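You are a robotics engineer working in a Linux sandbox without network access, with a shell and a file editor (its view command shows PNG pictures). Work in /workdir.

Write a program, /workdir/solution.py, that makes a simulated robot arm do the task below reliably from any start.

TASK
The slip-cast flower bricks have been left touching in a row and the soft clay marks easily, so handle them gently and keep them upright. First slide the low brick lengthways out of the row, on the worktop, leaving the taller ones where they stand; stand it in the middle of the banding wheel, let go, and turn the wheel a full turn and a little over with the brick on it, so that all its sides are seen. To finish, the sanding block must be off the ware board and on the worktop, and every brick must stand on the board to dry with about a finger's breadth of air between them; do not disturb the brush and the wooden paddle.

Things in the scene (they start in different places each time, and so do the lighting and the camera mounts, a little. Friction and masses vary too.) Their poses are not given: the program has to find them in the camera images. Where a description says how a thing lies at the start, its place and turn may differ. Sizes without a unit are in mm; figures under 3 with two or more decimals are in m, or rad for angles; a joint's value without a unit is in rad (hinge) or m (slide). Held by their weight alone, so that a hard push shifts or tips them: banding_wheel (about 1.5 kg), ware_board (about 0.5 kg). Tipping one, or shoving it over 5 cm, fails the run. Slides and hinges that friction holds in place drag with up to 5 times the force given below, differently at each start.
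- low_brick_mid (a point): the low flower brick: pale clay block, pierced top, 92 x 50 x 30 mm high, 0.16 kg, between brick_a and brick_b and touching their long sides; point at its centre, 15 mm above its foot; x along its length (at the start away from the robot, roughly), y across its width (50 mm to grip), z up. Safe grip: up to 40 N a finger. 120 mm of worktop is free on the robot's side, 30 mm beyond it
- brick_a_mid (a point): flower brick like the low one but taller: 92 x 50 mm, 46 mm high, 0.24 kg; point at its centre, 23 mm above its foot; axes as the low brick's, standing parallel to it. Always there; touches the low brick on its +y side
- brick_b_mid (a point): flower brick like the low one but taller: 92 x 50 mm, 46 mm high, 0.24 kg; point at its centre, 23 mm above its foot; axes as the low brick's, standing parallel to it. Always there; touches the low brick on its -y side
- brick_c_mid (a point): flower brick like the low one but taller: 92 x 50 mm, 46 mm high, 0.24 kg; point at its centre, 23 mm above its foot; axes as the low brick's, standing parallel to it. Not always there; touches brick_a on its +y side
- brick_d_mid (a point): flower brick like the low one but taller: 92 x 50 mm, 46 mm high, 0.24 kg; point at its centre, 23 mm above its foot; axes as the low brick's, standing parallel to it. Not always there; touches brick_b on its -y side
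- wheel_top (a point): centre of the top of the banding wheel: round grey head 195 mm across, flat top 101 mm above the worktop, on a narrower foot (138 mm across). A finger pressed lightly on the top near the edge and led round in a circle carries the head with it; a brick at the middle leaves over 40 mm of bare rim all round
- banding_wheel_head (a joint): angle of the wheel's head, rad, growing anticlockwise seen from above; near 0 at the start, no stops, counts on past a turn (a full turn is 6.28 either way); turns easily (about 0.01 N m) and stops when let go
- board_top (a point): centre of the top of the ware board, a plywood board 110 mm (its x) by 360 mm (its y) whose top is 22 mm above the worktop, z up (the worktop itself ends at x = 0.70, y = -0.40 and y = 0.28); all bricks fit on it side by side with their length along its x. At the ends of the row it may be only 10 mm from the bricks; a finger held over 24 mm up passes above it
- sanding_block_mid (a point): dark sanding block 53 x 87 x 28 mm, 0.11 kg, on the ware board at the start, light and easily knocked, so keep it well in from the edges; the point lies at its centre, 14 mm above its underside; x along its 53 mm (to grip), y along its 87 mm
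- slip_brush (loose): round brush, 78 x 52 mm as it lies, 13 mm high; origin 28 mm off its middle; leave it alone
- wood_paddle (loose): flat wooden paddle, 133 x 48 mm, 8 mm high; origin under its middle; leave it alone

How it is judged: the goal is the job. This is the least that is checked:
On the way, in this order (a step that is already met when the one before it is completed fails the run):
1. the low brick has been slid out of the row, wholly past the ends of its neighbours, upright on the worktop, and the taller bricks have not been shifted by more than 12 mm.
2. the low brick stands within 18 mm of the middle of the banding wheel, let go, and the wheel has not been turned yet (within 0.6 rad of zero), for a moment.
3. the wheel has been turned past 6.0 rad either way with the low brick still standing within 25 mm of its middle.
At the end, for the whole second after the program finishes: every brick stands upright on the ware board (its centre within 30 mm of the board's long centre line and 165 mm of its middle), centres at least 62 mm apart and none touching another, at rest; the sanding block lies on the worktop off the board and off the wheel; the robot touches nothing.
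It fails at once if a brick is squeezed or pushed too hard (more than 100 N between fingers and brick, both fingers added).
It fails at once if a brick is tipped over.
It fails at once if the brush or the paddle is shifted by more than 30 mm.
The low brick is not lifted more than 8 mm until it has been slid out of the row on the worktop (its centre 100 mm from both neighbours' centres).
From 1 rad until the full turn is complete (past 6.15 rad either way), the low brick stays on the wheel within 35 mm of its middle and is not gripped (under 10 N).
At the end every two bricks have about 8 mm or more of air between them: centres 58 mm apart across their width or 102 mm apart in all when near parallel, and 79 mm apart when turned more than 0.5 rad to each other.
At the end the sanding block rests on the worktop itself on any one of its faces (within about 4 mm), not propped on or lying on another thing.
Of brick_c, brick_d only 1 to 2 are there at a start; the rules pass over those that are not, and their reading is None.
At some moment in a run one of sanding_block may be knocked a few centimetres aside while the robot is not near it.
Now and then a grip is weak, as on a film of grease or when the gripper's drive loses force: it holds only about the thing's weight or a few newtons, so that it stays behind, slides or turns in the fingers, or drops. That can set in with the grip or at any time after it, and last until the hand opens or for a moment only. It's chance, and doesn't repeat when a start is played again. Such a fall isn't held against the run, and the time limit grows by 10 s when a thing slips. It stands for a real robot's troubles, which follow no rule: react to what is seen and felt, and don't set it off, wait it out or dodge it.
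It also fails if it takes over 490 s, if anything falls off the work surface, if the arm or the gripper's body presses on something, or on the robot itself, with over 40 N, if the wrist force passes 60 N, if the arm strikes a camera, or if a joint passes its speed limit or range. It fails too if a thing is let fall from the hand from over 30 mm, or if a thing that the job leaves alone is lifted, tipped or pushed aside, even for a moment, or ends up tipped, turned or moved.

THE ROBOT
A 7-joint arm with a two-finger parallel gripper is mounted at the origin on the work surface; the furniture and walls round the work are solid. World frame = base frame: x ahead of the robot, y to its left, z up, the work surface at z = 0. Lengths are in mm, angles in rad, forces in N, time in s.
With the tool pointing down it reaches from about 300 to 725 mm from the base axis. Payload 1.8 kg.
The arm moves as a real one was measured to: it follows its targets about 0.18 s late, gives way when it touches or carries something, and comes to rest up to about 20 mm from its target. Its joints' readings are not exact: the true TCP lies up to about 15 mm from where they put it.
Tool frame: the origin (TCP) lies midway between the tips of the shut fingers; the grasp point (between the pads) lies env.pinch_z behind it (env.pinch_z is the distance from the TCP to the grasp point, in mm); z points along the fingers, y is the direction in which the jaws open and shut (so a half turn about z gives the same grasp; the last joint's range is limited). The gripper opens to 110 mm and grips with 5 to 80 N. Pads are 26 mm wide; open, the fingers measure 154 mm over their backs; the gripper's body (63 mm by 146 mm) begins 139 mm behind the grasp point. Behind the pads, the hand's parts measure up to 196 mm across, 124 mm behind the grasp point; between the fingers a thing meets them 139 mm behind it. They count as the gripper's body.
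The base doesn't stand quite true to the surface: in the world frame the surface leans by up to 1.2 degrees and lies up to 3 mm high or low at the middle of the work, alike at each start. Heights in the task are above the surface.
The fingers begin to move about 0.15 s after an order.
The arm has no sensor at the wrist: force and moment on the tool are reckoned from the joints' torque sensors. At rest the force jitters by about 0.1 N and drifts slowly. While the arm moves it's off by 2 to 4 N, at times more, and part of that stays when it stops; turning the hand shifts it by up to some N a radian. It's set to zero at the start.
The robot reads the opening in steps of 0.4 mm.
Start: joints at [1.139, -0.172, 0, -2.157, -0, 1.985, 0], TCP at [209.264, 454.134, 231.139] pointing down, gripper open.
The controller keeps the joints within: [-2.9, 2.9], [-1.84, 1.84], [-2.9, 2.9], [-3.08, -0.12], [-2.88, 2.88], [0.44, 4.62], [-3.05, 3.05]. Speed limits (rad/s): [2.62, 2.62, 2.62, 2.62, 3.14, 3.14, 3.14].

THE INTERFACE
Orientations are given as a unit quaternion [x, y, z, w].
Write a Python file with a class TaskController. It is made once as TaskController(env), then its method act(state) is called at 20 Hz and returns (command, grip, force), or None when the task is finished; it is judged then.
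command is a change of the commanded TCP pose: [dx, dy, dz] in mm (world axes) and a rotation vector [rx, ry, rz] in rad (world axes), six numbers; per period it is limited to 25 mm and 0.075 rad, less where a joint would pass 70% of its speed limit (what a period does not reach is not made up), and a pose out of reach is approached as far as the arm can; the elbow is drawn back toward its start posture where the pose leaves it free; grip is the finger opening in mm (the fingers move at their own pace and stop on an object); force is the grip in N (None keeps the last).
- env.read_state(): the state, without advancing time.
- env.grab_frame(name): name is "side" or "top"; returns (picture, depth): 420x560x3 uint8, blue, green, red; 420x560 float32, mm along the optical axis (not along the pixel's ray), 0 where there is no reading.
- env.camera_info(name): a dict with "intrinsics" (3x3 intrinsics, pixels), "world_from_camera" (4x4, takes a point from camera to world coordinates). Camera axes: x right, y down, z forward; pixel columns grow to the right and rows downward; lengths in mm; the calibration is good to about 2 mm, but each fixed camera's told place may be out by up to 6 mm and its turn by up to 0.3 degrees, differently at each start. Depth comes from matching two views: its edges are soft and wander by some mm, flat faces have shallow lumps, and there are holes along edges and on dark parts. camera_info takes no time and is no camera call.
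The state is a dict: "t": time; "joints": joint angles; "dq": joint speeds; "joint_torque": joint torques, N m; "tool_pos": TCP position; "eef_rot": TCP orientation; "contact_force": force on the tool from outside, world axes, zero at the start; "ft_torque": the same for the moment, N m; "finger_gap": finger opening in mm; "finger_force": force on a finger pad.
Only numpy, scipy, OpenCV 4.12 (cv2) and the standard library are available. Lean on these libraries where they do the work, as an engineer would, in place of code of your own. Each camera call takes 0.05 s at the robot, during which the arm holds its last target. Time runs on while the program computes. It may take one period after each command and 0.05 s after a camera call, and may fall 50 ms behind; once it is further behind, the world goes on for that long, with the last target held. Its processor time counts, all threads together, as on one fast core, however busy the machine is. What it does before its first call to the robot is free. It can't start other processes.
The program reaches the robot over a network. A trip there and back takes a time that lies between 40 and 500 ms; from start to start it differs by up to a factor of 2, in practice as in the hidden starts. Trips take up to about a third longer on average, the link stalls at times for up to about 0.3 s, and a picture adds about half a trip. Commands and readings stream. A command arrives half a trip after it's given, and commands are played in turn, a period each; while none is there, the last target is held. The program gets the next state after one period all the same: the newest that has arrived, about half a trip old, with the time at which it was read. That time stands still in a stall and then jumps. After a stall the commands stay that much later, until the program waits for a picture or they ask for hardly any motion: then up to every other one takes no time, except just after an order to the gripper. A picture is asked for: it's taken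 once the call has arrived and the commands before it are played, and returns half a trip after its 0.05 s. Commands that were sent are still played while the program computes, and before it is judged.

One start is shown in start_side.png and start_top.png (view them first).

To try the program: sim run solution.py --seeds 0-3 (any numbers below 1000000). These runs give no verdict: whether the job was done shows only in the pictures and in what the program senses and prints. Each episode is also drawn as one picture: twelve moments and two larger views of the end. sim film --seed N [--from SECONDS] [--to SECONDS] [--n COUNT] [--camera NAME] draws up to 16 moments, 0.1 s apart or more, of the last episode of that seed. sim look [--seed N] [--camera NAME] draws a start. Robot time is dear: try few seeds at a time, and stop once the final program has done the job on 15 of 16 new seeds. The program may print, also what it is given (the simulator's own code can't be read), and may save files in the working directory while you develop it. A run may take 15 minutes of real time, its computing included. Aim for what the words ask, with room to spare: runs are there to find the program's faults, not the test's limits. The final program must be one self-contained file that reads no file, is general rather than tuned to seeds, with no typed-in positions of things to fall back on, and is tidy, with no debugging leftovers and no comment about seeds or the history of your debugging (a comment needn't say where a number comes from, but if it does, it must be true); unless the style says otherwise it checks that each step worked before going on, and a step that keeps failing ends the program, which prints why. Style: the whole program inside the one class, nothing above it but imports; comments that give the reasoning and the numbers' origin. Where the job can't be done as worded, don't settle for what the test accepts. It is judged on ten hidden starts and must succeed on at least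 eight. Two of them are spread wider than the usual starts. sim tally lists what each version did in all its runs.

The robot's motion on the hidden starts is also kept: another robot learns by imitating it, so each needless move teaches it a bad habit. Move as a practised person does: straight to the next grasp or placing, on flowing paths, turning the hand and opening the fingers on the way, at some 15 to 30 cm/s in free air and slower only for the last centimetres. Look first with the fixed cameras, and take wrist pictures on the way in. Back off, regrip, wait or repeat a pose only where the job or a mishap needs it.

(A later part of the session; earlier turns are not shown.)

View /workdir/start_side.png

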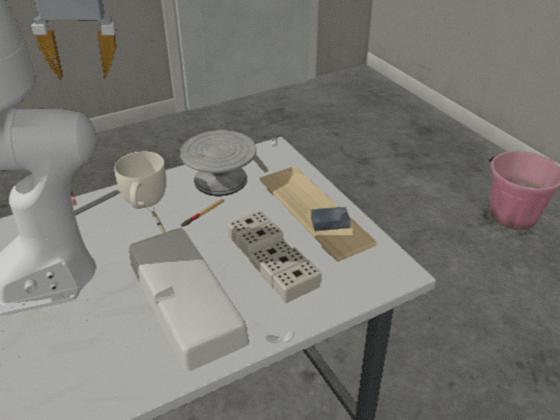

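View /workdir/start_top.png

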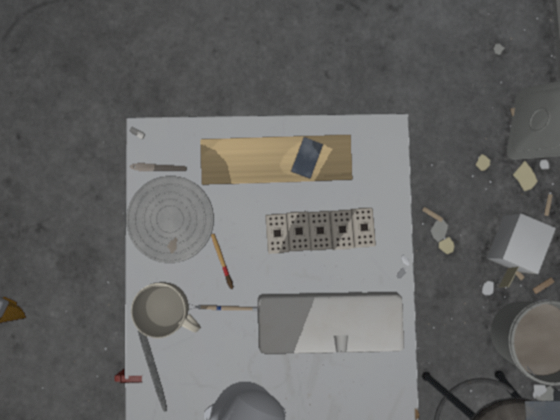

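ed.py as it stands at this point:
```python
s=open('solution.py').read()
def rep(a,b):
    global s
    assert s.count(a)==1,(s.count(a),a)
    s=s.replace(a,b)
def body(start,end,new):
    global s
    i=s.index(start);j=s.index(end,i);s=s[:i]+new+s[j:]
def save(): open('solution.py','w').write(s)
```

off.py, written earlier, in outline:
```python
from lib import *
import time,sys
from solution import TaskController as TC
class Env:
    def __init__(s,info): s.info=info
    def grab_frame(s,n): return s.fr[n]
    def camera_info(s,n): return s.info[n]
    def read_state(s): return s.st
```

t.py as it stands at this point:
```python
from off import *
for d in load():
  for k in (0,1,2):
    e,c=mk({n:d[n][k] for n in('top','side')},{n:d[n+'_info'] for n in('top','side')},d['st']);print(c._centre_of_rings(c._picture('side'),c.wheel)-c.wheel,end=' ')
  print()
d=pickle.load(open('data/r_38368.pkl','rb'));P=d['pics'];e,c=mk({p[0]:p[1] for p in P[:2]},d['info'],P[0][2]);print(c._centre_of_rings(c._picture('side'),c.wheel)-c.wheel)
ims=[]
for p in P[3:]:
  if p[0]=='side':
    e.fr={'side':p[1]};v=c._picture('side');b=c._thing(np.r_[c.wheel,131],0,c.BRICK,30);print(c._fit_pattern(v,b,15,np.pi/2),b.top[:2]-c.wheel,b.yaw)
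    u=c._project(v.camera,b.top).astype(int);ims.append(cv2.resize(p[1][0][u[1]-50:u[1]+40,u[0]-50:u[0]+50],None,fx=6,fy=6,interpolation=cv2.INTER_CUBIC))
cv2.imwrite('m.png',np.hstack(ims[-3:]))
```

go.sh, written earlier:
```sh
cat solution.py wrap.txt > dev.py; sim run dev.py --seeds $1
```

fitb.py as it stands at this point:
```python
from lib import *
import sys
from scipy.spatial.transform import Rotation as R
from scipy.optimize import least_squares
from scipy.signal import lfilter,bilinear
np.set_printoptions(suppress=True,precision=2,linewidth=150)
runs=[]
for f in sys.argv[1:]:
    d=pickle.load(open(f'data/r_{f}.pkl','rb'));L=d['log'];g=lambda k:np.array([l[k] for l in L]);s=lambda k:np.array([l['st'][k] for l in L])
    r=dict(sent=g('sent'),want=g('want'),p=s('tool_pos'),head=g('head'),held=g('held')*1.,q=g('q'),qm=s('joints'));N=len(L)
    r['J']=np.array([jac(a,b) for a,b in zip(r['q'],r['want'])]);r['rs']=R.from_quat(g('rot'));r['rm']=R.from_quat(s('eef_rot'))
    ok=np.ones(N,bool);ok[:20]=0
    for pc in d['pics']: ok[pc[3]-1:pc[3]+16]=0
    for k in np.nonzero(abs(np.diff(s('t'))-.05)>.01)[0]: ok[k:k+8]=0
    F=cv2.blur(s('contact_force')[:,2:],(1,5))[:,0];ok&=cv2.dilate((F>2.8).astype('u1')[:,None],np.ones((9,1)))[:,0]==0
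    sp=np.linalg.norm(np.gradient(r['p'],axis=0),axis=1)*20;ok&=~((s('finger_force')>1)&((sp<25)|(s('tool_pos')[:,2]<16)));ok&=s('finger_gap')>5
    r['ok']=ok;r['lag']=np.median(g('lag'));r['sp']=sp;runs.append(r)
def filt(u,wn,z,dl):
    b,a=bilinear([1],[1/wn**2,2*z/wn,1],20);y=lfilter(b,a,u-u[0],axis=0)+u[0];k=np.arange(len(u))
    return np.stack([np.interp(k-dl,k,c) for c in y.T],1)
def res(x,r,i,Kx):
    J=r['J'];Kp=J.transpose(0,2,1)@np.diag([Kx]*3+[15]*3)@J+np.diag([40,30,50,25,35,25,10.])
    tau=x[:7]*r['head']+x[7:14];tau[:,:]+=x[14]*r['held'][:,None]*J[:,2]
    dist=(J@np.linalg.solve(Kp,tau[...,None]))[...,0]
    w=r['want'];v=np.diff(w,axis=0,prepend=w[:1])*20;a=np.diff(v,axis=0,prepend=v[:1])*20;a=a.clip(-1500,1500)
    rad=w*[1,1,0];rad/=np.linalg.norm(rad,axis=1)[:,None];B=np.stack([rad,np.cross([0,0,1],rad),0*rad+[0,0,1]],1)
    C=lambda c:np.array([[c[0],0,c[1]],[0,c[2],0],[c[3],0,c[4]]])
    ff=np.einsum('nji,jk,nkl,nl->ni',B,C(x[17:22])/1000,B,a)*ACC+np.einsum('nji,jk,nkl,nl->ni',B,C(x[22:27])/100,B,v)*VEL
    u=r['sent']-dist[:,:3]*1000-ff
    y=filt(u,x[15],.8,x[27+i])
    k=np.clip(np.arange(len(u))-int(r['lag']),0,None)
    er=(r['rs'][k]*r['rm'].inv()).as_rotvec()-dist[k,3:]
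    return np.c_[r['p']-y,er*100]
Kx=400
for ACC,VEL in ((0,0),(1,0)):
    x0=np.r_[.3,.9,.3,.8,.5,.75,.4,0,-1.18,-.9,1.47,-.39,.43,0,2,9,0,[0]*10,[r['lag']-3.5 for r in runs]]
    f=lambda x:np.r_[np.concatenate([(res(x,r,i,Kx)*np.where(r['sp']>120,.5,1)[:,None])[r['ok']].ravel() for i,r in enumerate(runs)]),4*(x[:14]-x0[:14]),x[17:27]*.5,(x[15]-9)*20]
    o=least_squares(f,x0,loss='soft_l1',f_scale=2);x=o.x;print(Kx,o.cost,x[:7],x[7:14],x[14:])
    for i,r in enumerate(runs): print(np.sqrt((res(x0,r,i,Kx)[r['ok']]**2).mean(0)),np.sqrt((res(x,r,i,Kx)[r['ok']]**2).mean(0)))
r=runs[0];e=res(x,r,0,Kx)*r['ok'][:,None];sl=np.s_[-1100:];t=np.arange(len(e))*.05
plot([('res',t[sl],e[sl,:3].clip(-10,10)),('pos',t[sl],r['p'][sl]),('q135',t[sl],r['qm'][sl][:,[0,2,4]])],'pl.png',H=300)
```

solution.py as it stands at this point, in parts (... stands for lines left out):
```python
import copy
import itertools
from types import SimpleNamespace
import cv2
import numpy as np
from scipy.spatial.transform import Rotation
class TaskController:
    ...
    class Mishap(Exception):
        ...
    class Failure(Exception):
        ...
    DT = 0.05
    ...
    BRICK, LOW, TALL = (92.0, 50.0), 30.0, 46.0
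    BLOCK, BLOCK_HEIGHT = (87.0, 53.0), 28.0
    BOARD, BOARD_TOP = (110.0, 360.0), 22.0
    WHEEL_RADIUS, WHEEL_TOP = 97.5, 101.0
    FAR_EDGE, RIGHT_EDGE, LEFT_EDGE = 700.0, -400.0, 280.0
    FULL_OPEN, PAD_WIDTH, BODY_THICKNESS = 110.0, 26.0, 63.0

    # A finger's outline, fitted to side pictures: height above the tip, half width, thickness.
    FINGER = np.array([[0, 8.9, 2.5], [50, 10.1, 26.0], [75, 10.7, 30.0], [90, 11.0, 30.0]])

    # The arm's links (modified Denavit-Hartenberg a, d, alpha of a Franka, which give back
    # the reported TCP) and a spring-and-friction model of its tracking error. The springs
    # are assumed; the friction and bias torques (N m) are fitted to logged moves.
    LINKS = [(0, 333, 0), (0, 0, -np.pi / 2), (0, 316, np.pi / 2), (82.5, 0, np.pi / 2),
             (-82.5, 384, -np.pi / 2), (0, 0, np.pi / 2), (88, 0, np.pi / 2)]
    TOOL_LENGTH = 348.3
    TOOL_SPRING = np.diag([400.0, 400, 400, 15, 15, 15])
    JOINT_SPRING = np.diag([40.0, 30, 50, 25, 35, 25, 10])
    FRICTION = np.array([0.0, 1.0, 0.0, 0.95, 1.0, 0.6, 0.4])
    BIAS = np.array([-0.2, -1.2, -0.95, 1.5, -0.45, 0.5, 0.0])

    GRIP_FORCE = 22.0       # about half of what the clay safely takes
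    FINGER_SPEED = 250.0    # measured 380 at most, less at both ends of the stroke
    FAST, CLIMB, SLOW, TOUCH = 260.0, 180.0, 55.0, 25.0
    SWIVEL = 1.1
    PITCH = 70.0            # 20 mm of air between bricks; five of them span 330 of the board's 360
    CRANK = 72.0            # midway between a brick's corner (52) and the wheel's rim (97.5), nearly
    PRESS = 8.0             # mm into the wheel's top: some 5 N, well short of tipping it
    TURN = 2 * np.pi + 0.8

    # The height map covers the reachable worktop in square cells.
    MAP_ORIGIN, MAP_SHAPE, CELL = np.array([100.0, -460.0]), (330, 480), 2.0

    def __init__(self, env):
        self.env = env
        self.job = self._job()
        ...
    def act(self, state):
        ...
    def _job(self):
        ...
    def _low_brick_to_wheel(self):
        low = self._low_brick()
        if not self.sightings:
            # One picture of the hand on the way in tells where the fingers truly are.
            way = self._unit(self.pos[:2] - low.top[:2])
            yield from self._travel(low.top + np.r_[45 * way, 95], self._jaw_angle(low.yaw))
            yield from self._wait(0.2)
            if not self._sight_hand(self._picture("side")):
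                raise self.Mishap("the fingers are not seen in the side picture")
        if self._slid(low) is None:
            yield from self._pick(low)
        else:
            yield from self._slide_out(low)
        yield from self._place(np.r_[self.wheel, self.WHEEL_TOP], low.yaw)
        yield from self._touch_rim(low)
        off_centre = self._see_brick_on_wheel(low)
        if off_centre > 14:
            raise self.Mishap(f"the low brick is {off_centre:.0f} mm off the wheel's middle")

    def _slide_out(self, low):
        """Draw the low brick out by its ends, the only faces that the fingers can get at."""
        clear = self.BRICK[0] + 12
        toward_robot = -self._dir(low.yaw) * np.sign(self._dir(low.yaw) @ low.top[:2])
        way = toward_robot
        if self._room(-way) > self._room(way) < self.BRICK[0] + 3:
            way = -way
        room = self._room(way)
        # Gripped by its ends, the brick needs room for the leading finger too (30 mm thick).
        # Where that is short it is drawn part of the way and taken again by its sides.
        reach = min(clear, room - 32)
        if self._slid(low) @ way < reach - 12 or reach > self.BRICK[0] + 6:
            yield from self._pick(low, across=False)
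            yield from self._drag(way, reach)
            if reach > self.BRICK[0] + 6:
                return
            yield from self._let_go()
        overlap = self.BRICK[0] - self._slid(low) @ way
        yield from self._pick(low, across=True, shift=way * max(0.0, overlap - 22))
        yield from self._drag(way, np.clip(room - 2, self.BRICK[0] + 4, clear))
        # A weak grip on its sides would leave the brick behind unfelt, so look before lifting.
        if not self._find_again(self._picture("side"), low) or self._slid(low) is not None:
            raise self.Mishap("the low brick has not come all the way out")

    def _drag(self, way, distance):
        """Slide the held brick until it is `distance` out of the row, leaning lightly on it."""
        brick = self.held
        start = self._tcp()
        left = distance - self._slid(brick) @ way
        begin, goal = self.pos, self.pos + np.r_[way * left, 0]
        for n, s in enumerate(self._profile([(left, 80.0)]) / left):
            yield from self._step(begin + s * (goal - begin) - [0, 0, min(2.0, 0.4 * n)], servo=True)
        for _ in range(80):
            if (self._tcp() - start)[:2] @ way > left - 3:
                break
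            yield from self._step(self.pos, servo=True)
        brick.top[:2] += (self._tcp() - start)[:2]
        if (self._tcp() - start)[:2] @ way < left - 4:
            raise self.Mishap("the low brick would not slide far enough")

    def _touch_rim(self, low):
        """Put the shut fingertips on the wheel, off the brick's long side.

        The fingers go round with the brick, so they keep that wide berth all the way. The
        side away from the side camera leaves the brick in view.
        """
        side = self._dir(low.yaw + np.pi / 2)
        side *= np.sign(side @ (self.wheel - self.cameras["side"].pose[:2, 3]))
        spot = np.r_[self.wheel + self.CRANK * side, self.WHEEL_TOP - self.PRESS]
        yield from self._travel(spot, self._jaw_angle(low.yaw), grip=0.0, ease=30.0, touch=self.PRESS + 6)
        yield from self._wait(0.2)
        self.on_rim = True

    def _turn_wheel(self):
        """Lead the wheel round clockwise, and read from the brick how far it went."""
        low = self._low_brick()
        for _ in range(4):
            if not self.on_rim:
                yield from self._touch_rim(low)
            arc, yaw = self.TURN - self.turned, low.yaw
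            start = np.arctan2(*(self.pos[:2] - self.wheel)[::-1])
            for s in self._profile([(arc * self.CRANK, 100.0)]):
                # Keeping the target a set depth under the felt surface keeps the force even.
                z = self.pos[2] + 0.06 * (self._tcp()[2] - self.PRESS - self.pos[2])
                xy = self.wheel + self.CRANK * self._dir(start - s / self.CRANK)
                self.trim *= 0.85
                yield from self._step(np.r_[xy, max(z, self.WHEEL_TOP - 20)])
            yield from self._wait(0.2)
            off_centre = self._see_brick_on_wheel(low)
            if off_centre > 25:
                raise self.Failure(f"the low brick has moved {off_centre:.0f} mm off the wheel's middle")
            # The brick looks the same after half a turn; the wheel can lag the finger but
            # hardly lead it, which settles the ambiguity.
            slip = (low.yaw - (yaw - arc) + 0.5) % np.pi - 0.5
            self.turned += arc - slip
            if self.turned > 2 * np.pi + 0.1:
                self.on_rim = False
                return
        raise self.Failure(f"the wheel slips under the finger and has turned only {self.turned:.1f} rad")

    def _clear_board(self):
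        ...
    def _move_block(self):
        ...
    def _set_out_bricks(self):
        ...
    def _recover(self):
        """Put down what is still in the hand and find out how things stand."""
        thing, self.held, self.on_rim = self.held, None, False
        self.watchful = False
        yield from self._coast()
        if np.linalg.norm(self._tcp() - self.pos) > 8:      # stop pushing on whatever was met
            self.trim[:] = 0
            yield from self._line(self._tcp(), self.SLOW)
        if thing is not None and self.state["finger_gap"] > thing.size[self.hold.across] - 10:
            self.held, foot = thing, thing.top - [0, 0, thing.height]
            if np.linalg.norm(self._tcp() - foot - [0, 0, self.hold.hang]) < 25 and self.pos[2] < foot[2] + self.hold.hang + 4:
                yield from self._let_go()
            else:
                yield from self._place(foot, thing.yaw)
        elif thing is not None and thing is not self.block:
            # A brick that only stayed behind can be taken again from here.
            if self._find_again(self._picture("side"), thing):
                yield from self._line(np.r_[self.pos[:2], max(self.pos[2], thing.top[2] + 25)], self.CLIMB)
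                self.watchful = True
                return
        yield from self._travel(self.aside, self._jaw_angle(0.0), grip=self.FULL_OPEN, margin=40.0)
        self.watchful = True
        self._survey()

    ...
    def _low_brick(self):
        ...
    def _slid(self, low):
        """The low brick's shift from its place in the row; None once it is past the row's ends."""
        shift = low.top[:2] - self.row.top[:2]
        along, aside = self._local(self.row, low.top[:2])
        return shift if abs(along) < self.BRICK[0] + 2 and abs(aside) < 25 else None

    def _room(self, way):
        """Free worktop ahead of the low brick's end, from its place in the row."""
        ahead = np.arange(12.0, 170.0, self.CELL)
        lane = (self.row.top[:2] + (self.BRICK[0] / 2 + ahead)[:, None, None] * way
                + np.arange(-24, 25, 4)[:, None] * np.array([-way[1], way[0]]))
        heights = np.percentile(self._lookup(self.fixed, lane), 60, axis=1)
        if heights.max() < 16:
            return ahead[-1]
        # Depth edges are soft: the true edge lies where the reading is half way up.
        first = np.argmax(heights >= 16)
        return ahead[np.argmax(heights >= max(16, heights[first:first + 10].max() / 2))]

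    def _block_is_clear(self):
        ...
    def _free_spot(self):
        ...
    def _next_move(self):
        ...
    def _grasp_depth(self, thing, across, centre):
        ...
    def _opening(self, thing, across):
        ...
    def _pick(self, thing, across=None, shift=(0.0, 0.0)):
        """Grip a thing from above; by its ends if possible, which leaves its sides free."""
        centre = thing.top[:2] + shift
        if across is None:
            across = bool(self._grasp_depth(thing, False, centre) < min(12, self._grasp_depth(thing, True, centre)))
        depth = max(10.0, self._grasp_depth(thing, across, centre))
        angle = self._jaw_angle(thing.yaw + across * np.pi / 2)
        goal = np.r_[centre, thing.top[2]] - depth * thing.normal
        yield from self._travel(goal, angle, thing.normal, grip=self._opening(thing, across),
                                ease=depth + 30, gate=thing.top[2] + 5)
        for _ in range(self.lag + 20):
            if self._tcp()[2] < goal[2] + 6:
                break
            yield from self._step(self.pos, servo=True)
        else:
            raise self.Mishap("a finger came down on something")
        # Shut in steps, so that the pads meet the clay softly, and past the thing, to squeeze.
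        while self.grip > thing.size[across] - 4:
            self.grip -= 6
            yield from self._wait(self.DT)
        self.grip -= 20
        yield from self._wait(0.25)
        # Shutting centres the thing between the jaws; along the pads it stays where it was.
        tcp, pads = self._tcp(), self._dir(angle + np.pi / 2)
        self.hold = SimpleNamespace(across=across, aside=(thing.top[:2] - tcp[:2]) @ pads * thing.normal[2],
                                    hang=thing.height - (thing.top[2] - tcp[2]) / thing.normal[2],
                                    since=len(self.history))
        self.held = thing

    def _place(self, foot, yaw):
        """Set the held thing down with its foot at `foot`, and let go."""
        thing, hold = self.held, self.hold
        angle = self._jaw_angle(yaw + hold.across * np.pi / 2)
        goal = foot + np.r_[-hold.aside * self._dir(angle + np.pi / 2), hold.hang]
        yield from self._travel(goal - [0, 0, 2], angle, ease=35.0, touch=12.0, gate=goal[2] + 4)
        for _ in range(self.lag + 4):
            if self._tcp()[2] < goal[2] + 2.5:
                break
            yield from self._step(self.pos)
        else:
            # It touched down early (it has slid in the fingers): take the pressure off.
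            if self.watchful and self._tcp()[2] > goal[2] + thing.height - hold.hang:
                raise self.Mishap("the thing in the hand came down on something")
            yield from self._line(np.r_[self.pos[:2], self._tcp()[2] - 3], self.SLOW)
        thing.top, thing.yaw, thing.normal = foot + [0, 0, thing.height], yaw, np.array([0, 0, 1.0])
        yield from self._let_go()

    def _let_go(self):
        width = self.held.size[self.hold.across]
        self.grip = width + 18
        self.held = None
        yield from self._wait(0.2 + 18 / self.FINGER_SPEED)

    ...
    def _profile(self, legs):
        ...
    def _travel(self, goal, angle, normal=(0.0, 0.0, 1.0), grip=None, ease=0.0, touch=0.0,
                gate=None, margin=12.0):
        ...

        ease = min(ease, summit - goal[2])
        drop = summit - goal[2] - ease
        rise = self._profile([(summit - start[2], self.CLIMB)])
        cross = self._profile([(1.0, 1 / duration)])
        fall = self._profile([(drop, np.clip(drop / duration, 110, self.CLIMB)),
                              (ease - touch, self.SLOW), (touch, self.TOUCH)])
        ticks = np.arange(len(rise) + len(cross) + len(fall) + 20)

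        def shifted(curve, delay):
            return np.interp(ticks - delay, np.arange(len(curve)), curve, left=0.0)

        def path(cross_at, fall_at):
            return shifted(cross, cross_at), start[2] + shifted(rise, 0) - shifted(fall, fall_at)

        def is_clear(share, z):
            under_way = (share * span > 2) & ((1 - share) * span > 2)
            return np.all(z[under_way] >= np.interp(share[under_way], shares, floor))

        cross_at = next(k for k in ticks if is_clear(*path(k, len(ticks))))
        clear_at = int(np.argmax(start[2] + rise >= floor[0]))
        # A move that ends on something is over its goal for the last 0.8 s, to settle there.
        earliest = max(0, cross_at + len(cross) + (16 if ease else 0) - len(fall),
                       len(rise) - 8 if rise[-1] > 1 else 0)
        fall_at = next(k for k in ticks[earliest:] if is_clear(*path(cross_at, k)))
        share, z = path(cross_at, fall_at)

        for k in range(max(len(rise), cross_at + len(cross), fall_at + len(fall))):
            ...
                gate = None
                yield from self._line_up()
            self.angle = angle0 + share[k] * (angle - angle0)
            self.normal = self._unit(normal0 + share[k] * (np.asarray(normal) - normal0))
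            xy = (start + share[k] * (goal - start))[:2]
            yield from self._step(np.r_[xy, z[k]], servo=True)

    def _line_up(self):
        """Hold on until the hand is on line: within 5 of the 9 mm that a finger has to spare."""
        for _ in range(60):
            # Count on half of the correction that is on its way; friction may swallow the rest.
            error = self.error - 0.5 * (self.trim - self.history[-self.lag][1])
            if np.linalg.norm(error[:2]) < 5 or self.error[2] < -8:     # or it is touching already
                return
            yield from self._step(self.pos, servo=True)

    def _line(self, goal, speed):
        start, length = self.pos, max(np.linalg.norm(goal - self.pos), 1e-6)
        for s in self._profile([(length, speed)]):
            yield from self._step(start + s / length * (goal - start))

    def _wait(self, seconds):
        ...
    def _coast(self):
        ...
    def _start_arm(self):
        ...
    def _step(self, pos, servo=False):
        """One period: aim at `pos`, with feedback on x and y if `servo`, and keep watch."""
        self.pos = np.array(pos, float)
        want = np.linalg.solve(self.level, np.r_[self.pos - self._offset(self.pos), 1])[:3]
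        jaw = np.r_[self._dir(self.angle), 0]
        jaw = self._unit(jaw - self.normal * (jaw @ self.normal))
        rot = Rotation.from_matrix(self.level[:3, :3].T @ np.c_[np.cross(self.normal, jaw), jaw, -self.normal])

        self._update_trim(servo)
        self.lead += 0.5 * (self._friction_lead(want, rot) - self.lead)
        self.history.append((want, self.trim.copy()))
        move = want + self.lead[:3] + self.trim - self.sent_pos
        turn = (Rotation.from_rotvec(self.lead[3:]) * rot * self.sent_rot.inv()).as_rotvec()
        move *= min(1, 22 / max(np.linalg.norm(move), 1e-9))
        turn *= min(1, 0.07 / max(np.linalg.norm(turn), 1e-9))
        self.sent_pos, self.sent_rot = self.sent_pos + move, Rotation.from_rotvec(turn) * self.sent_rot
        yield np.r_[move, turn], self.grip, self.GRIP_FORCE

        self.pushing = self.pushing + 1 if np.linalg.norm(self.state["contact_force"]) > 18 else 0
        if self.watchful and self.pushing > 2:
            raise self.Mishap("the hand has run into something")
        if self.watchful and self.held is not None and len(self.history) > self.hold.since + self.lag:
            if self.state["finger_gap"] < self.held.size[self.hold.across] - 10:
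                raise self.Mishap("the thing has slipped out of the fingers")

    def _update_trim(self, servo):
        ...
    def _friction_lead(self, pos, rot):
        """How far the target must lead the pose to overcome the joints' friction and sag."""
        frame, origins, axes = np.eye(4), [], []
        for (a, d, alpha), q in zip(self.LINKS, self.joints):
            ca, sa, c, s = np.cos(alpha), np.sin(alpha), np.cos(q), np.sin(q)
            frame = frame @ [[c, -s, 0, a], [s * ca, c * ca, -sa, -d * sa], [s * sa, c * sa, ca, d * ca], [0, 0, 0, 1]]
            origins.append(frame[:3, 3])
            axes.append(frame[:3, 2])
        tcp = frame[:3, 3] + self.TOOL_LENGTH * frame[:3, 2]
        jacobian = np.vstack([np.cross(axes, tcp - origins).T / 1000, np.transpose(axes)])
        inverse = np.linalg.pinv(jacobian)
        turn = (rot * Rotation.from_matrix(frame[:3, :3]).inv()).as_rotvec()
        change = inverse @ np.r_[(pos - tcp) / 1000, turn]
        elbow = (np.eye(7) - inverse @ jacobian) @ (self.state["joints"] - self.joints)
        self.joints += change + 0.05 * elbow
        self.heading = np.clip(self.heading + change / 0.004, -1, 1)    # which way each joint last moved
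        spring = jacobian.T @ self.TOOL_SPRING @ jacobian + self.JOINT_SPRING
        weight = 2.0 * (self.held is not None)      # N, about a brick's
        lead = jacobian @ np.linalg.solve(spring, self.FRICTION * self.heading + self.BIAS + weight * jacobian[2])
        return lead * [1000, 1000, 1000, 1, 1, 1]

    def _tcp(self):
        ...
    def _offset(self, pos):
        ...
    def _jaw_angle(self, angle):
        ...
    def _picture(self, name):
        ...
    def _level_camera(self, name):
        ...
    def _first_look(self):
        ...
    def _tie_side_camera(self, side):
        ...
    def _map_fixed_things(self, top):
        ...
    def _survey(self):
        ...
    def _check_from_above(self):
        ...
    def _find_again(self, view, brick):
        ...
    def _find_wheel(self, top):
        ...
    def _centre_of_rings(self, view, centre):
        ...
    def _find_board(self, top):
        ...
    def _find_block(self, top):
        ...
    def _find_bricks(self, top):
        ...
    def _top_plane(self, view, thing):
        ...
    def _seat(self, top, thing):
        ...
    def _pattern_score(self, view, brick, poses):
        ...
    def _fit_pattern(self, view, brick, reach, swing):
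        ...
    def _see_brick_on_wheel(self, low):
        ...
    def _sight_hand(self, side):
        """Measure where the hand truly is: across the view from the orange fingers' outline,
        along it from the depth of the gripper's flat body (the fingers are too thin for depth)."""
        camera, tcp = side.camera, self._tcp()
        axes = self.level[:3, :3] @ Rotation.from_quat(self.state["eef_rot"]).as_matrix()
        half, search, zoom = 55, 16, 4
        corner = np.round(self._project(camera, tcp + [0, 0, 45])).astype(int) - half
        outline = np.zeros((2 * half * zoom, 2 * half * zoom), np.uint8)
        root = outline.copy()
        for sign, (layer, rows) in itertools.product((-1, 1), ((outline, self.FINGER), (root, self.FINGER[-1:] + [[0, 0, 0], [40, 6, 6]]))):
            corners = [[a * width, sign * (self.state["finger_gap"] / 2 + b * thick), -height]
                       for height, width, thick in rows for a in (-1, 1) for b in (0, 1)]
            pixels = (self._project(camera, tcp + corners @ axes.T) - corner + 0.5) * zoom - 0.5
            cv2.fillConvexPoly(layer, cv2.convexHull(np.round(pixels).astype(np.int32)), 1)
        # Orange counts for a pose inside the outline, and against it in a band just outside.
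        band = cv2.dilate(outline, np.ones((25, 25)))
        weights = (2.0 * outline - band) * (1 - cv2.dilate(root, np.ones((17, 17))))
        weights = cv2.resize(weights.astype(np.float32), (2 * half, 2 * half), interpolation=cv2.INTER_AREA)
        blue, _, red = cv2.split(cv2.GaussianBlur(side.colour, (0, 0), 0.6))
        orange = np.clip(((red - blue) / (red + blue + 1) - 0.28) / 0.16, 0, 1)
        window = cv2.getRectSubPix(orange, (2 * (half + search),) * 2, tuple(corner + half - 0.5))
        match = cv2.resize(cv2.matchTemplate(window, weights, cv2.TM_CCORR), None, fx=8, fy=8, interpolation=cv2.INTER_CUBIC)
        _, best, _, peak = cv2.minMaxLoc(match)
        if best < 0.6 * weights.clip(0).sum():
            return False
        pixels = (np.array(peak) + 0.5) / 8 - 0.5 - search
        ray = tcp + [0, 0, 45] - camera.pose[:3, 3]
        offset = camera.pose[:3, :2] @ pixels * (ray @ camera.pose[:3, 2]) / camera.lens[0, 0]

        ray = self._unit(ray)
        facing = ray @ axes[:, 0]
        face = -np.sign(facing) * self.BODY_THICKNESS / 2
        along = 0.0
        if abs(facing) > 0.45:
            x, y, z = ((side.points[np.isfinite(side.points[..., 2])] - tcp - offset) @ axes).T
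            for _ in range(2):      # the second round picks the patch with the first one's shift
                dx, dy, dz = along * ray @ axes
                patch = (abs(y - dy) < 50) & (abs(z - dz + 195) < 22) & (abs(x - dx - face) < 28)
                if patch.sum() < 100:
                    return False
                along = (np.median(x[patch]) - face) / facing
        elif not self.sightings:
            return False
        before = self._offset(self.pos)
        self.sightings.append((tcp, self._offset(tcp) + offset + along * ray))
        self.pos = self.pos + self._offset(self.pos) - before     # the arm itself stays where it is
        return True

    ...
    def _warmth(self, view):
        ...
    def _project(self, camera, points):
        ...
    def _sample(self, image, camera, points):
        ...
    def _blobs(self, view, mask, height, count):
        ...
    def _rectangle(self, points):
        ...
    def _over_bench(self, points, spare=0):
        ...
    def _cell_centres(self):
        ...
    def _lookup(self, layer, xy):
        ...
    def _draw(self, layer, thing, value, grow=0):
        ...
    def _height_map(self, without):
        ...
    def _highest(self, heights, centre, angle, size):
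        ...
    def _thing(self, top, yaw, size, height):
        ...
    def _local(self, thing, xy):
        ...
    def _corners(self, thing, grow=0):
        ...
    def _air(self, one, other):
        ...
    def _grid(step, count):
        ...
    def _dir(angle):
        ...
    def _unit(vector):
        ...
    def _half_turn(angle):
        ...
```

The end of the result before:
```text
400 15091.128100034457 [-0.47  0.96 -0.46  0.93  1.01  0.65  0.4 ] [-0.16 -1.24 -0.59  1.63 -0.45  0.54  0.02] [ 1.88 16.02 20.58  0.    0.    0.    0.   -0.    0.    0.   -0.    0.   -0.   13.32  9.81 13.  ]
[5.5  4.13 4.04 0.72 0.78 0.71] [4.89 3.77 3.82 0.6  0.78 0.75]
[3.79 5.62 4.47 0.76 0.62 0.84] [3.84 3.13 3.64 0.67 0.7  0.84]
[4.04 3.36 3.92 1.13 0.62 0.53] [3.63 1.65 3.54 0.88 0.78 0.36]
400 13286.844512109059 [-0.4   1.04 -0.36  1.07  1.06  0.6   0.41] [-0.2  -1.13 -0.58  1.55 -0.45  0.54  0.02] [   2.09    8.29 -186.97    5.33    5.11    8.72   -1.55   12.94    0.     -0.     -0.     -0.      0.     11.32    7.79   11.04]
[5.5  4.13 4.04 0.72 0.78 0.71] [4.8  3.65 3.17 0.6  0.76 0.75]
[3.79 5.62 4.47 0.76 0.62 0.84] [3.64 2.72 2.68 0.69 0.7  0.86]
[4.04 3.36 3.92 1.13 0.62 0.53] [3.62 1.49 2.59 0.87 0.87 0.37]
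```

```bash
cd /workdir; python3 - <<'E'
from ed import *
rep("[0.0, 1.0, 0.0, 0.95, 1.0, 0.6, 0.4]","[0.0, 1.0, 0.0, 1.0, 1.0, 0.6, 0.4]")
rep("[-0.2, -1.2, -0.95, 1.5, -0.45, 0.5, 0.0])","[-0.2, -1.15, -0.6, 1.55, -0.45, 0.5, 0.0])\n    INERTIA = np.array([0.005, 0.008, 0.011])       # s^2: overshoot per acceleration along x, y, z")
rep("the friction and bias torques (N m) are fitted to logged moves.","the friction and bias torques (N m) and the inertia are rounded from fits\n    # to logged moves (the two upright joints showed no friction).")
rep("    FINGER_SPEED = 250.0    # measured 380 at most, less at both ends of the stroke\n","")
rep("yield from self._wait(0.2 + 18 / self.FINGER_SPEED)","yield from self._wait(0.2)")
rep("    TURN = 2 * np.pi + 0.8\n","    TURN = 2 * np.pi + 0.45\n    CREEP = 1.12            # measured: the fingertips twist on the wheel, which falls behind by this\n")
rep("arc, yaw = self.TURN - self.turned, low.yaw","turn, yaw = self.TURN - self.turned, low.yaw")
rep("[(arc * self.CRANK, 100.0)]","[(turn * self.CREEP * self.CRANK, 110.0)]")
body("            # The brick looks the same","            if self.turned >",'''            # The brick looks the same after half a turn; the wheel can fall well behind but
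            # cannot run ahead of the fingers, which settles the ambiguity.
            self.turned += turn - ((low.yaw - (yaw - turn) + 1.0) % np.pi - 1.0)
''')
rep('''        if self._slid(low) is None:
            yield from self._pick(low)
        else:
            yield from self._slide_out(low)
        yield from self._place(np.r_[self.wheel, self.WHEEL_TOP], low.yaw)
''','''        if np.linalg.norm(low.top - np.r_[self.wheel, self.WHEEL_TOP + self.LOW]) > 10:
            yield from self._pick(low) if self._slid(low) is None else self._slide_out(low)
            yield from self._place(np.r_[self.wheel, self.WHEEL_TOP], low.yaw)
''')
body("    def _slide_out","    def _touch_rim",'''    def _slide_out(self, low):
        """Draw the low brick out by its ends, the only faces that the fingers can get at."""
        length = self.BRICK[0]
        way = -self._dir(self.row.yaw)      # toward the robot, unless only the other way has room
        if self._room(way) < min(length + 2, self._room(-way)):
            way = -way
        room = self._room(way)
        if room < length:
            raise self.Failure("there is no room to slide the low brick out")
        # Gripped by its ends, the brick needs room for the leading finger too (26 mm thick at
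        # the height of things). Where that is short it is taken again, by its sides, half way.
        reach = min(length + 12, room - 28)
        in_one_go = reach >= length + 7
        if in_one_go or self._slid(low) @ way < reach - 15:
            yield from self._pick(low, across=False)
            yield from self._drag(way, reach)
            if in_one_go:
                return
            yield from self._let_go()
        overlap = length - self._slid(low) @ way
        yield from self._pick(low, across=True, shift=way * max(0.0, overlap - 22))
        yield from self._drag(way, np.clip(room - 1, length + 4, length + 12))
        # A weak grip on its sides would leave the brick behind unfelt, so look before lifting.
        if not self._find_again(self._picture("side"), low) or self._slid(low) is not None:
            raise self.Mishap("the low brick has not come all the way out")

    def _drag(self, way, distance):
        """Slide the held brick until it is `distance` out of the row, leaning lightly on it."""
        brick, start, begin = self.held, self._tcp(), self.pos
        left = max(distance - (brick.top - self.row.top)[:2] @ way, 1.0)
        try:
            for n, s in enumerate(self._profile([(left, 85.0)])):
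                yield from self._step(begin + np.r_[s * way, -min(5.0, 0.7 * n)], servo=True)
            for _ in range(self.lag + 25):
                if (self._tcp() - start)[:2] @ way > left - 3.5:
                    return
                yield from self._step(self.pos, servo=True)
            raise self.Mishap("the low brick would not slide far enough")
        finally:
            brick.top[:2] += (self._tcp() - start)[:2]

''')
rep("abs(along) < self.BRICK[0] + 2 and","abs(along) < self.BRICK[0] and")
rep('''        # Depth edges are soft: the true edge lies where the reading is half way up.
        first = np.argmax(heights >= 16)
        return ahead[np.argmax(heights >= max(16, heights[first:first + 10].max() / 2))]
''','''        # Depth edges are soft: take the edge where the reading is half way up, less 4 mm for
        # a foot that is wider than the top.
        first = np.argmax(heights >= 16)
        return ahead[np.argmax(heights >= max(16, heights[first:first + 10].max() / 2))] - 4
''')
rep('''            self.held, foot = thing, thing.top - [0, 0, thing.height]
            if np.linalg.norm(self._tcp() - foot - [0, 0, self.hold.hang]) < 25 and self.pos[2] < foot[2] + self.hold.hang + 4:
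                yield from self._let_go()
''','''            self.held, foot = thing, thing.top - [0, 0, thing.height]
            if np.linalg.norm((self._tcp() - foot)[:2]) < 40 and self._tcp()[2] < foot[2] + self.hold.hang + 15:
                yield from self._line(np.r_[self.pos[:2], foot[2] + self.hold.hang - 2], self.TOUCH)
                yield from self._let_go()
''')
rep("if self._tcp()[2] < goal[2] + 6:\n                break","if self._tcp()[2] < max(goal[2] + 4, thing.top[2] - 10):     # both tips are past the top\n                break")
rep('''        self.hold = SimpleNamespace(across=across, aside=(thing.top[:2] - tcp[:2]) @ pads * thing.normal[2],
''','''        aside = (thing.top[:2] - tcp[:2]) @ pads
        thing.top[:2] = tcp[:2] + aside * pads
        self.hold = SimpleNamespace(across=across, aside=aside,
''')
body("        for _ in range(self.lag + 4):","        thing.top, thing.yaw",'''        yield from self._wait(0.1)
        for _ in range(self.lag):
            if self._tcp()[2] < goal[2] + 10:
                break
            yield from self._step(self.pos)
        # It may have slid down in the fingers and touch early, but by no more than they overlap it.
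        if self.watchful and self._tcp()[2] > goal[2] + thing.height - hold.hang:
            raise self.Mishap("the thing in the hand came down on something")
''')
body("        # A move that ends on something is over","    def _line(self",'''        earliest = max(0, cross_at + len(cross) - len(fall), len(rise) - 8 if rise[-1] > 1 else 0)
        if ease:
            # Be over the goal soon enough for the late readings to show it before the gate.
            passing = np.argmax(summit - fall < (goal[2] + touch if gate is None else gate))
            earliest = max(earliest, cross_at + len(cross) + min(self.lag, 16) - 7 - passing)
        fall_at = next(k for k in ticks[earliest:] if is_clear(*path(cross_at, k)))
        shares_run, heights_run = path(cross_at, fall_at)

        # The path is played at a rate that eases off, so that holding back causes no jolt.
        clock, rate, patience = 0.0, 1.0, 60
        while clock < max(len(rise), cross_at + len(cross), fall_at + len(fall)) - 2:
            clock += rate
            share, z = np.interp(clock, ticks, shares_run), np.interp(clock, ticks, heights_run)
            if grip is not None and clock >= clear_at + 2:
                self.grip = grip
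            self.angle = angle0 + share * (angle - angle0)
            self.normal = self._unit(normal0 + share * (np.asarray(normal) - normal0))
            yield from self._step(np.r_[(start + share * (goal - start))[:2], z], servo=True)
            wanted = min(1.0, rate * self.JOINT_SPEED / (self.joint_speed + 1e-6))
            if gate is not None and share > 0.99 and clock > fall_at and z < gate + 5:
                if self._on_line() or not patience:
                    gate = None
                else:
                    wanted, patience = 0.0, patience - 1
            rate += 0.4 * (wanted - rate)

    def _on_line(self):
        """Is the hand within 5 mm of its line? A finger has 9 mm to spare round a brick."""
        # Count on half of the correction that is on its way; friction may swallow the rest.
        error = self.error - 0.5 * (self.trim - self.history[-self.lag][1])
        return np.linalg.norm(error[:2]) < 5 or self.error[2] < -8      # or it is touching already

''')
rep("ticks = np.arange(len(rise) + len(cross) + len(fall) + 20)","ticks = np.arange(len(rise) + len(cross) + len(fall) + 30)")
rep("    SWIVEL = 1.1\n","    SWIVEL = 1.1\n    JOINT_SPEED = 1.4       # the controller drops what exceeds 1.8 rad/s\n")
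rep("        self.joints += change + 0.05 * elbow\n","        self.joints += change + 0.05 * elbow\n        self.joint_speed = abs(change).max() / self.DT\n")
rep('''        self.lead += 0.5 * (self._friction_lead(want, rot) - self.lead)
''','''        lead = self._friction_lead(want, rot)
        acceleration = (want - 2 * self.history[-1][0] + self.history[-2][0]) / self.DT ** 2
        lead[:3] += self.INERTIA * np.clip(acceleration, -900, 900)
        self.lead += 0.6 * (lead - self.lead)
''')
rep('''        orange = np.clip(((red - blue) / (red + blue + 1) - 0.28) / 0.16, 0, 1)
        window = cv2.getRectSubPix(orange, (2 * (half + search),) * 2, tuple(corner + half - 0.5))
''','''        window = cv2.getRectSubPix((red - blue) / (red + blue + 1), (2 * (half + search),) * 2, tuple(corner + half - 0.5))
        # Haze can pale the orange, so it is judged against the strongest here: the fingers' own.
        window = np.clip((window / float(np.percentile(window, 98.5)) - 0.5) / 0.3, 0, 1)
''')
rep("if best < 0.6 * weights","if best < 0.5 * weights")
save()
s=open('wrap.txt').read()
i=s.index("    def _line_up");j=s.index("    def _drag")
s=s[:i]+'''    def _on_line(s):
        r=super()._on_line(); s.nw=getattr(s,'nw',0)
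        if not r:
            if not s.nw: s.e0=s.error.copy()
            s.nw+=1
        elif s.nw: s.say('  lineup',s.nw,s.e0); s.nw=0
        return r
'''+s[j:]
open('wrap.txt','w').write(s)
E
cat > t.py <<'E'
from off import *
for f in 'abc':
  d=pickle.load(open(f'data/r_{f}.pkl','rb'));P=d['pics'];e,c=mk({p[0]:p[1] for p in P[:2]},d['info'],P[0][2])
  for p in P[2:]:
    if p[0]=='side':
      e.fr={'side':p[1]};e.st=p[2];c.sightings=[];print(f,c._sight_hand(c._picture('side')),c.sightings)
E
python3 t.py; sh go.sh 4-5
```

```text
a True [(array([399.7, -48.6, 125.1]), array([-3.7,  8.2,  0.2]))]
a True [(array([569.6, 212.2,  99.8]), array([-6.6,  8. ,  3.8]))]
a True [(array([620.6, 186.9, 100.2]), array([-4.8, 10.6,  3.6]))]
a True [(array([637.7, 135.7, 100.4]), array([-3. , 13.2, -0.9]))]
a True [(array([604.3, -82. ,  66.4]), array([-3.1, 10.5, -0.4]))]
b True [(array([455.5, -96. , 125.2]), array([ 0.9,  7.6, -5.9]))]
b True [(array([563.8, 234.4, 129.1]), array([ 1.3, 14.9, -6.6]))]
b True [(array([560.4, 229.2, 128.4]), array([ 0.2, 12.6, -5.4]))]
b True [(array([560.6, 230.2, 128.6]), array([-0.1, 12.1, -4.7]))]
b True [(array([559.2, 226.1, 106.5]), array([-0.4, 12.1, -4.8]))]
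b True [(array([592.7, 211.7, 106.9]), array([-0.1, 11.4, -4.1]))]
b True [(array([623.1, 167.4, 107.2]), array([ 1. , 11.3, -4.5]))]
c True [(array([ 466.2, -179.5,  126.5]), array([-8.3, 10.3, -8.3]))]
c True [(array([ 472.4, -179.3,  123. ]), array([-8.5,  9.9, -8. ]))]
c True [(array([ 472.4, -179.3,  122.7]), array([-8.1, 10.5, -8.9]))]
c True [(array([ 472.4, -179.4,  122.7]), array([-8.1, 10.5, -8.2]))]
c True [(array([ 472.4, -179.3,  122.7]), array([-7.9, 10.8, -8.8]))]
seed 4: ran (73.29 s, 1.07 s of it while the program computed)
  peaks (forces smoothed over 0.04 s; joint_speed as a share of its limit): {'wrist_N': 7.0, 'joint_speed': 0.46}
  printed:
    60 s: the thing has slipped out of the fingers
    Done at 72 s: wheel turned 6.96 rad, 4 bricks on the board
    data/r_38580.pkl pitch [68.3 71.3 69.6] along [-1.5 -2.2 -1.9 -1.5] z [68. 68. 68. 52.] yaw [ 0.6  1.2 -0.6 -2.5] block [488.5 -56.2  28. ]
seed 5: ran (92.4 s, 0.84 s of it while the program computed)
  peaks (forces smoothed over 0.04 s; joint_speed as a share of its limit): {'wrist_N': 6.23, 'joint_speed': 0.45}
  printed:
    18 s: the low brick would not slide far enough
    Done at 91 s: wheel turned 7.01 rad, 5 bricks on the board
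    data/r_35966.pkl pitch [71.2 67.4 69.4 68.6] along [-2.3 -0.7 -3.5 -3.3 -1.9] z [68. 68. 68. 68. 52.] yaw [ 1.2  0.  -1.2 -0.6 -0.6] block [ 481.1 -293.3   28. ]
seed 4 drawn, picture: /workdir/pics/film_15_4.png
seed 5 drawn, picture: /workdir/pics/film_15_5.png
2 run
```

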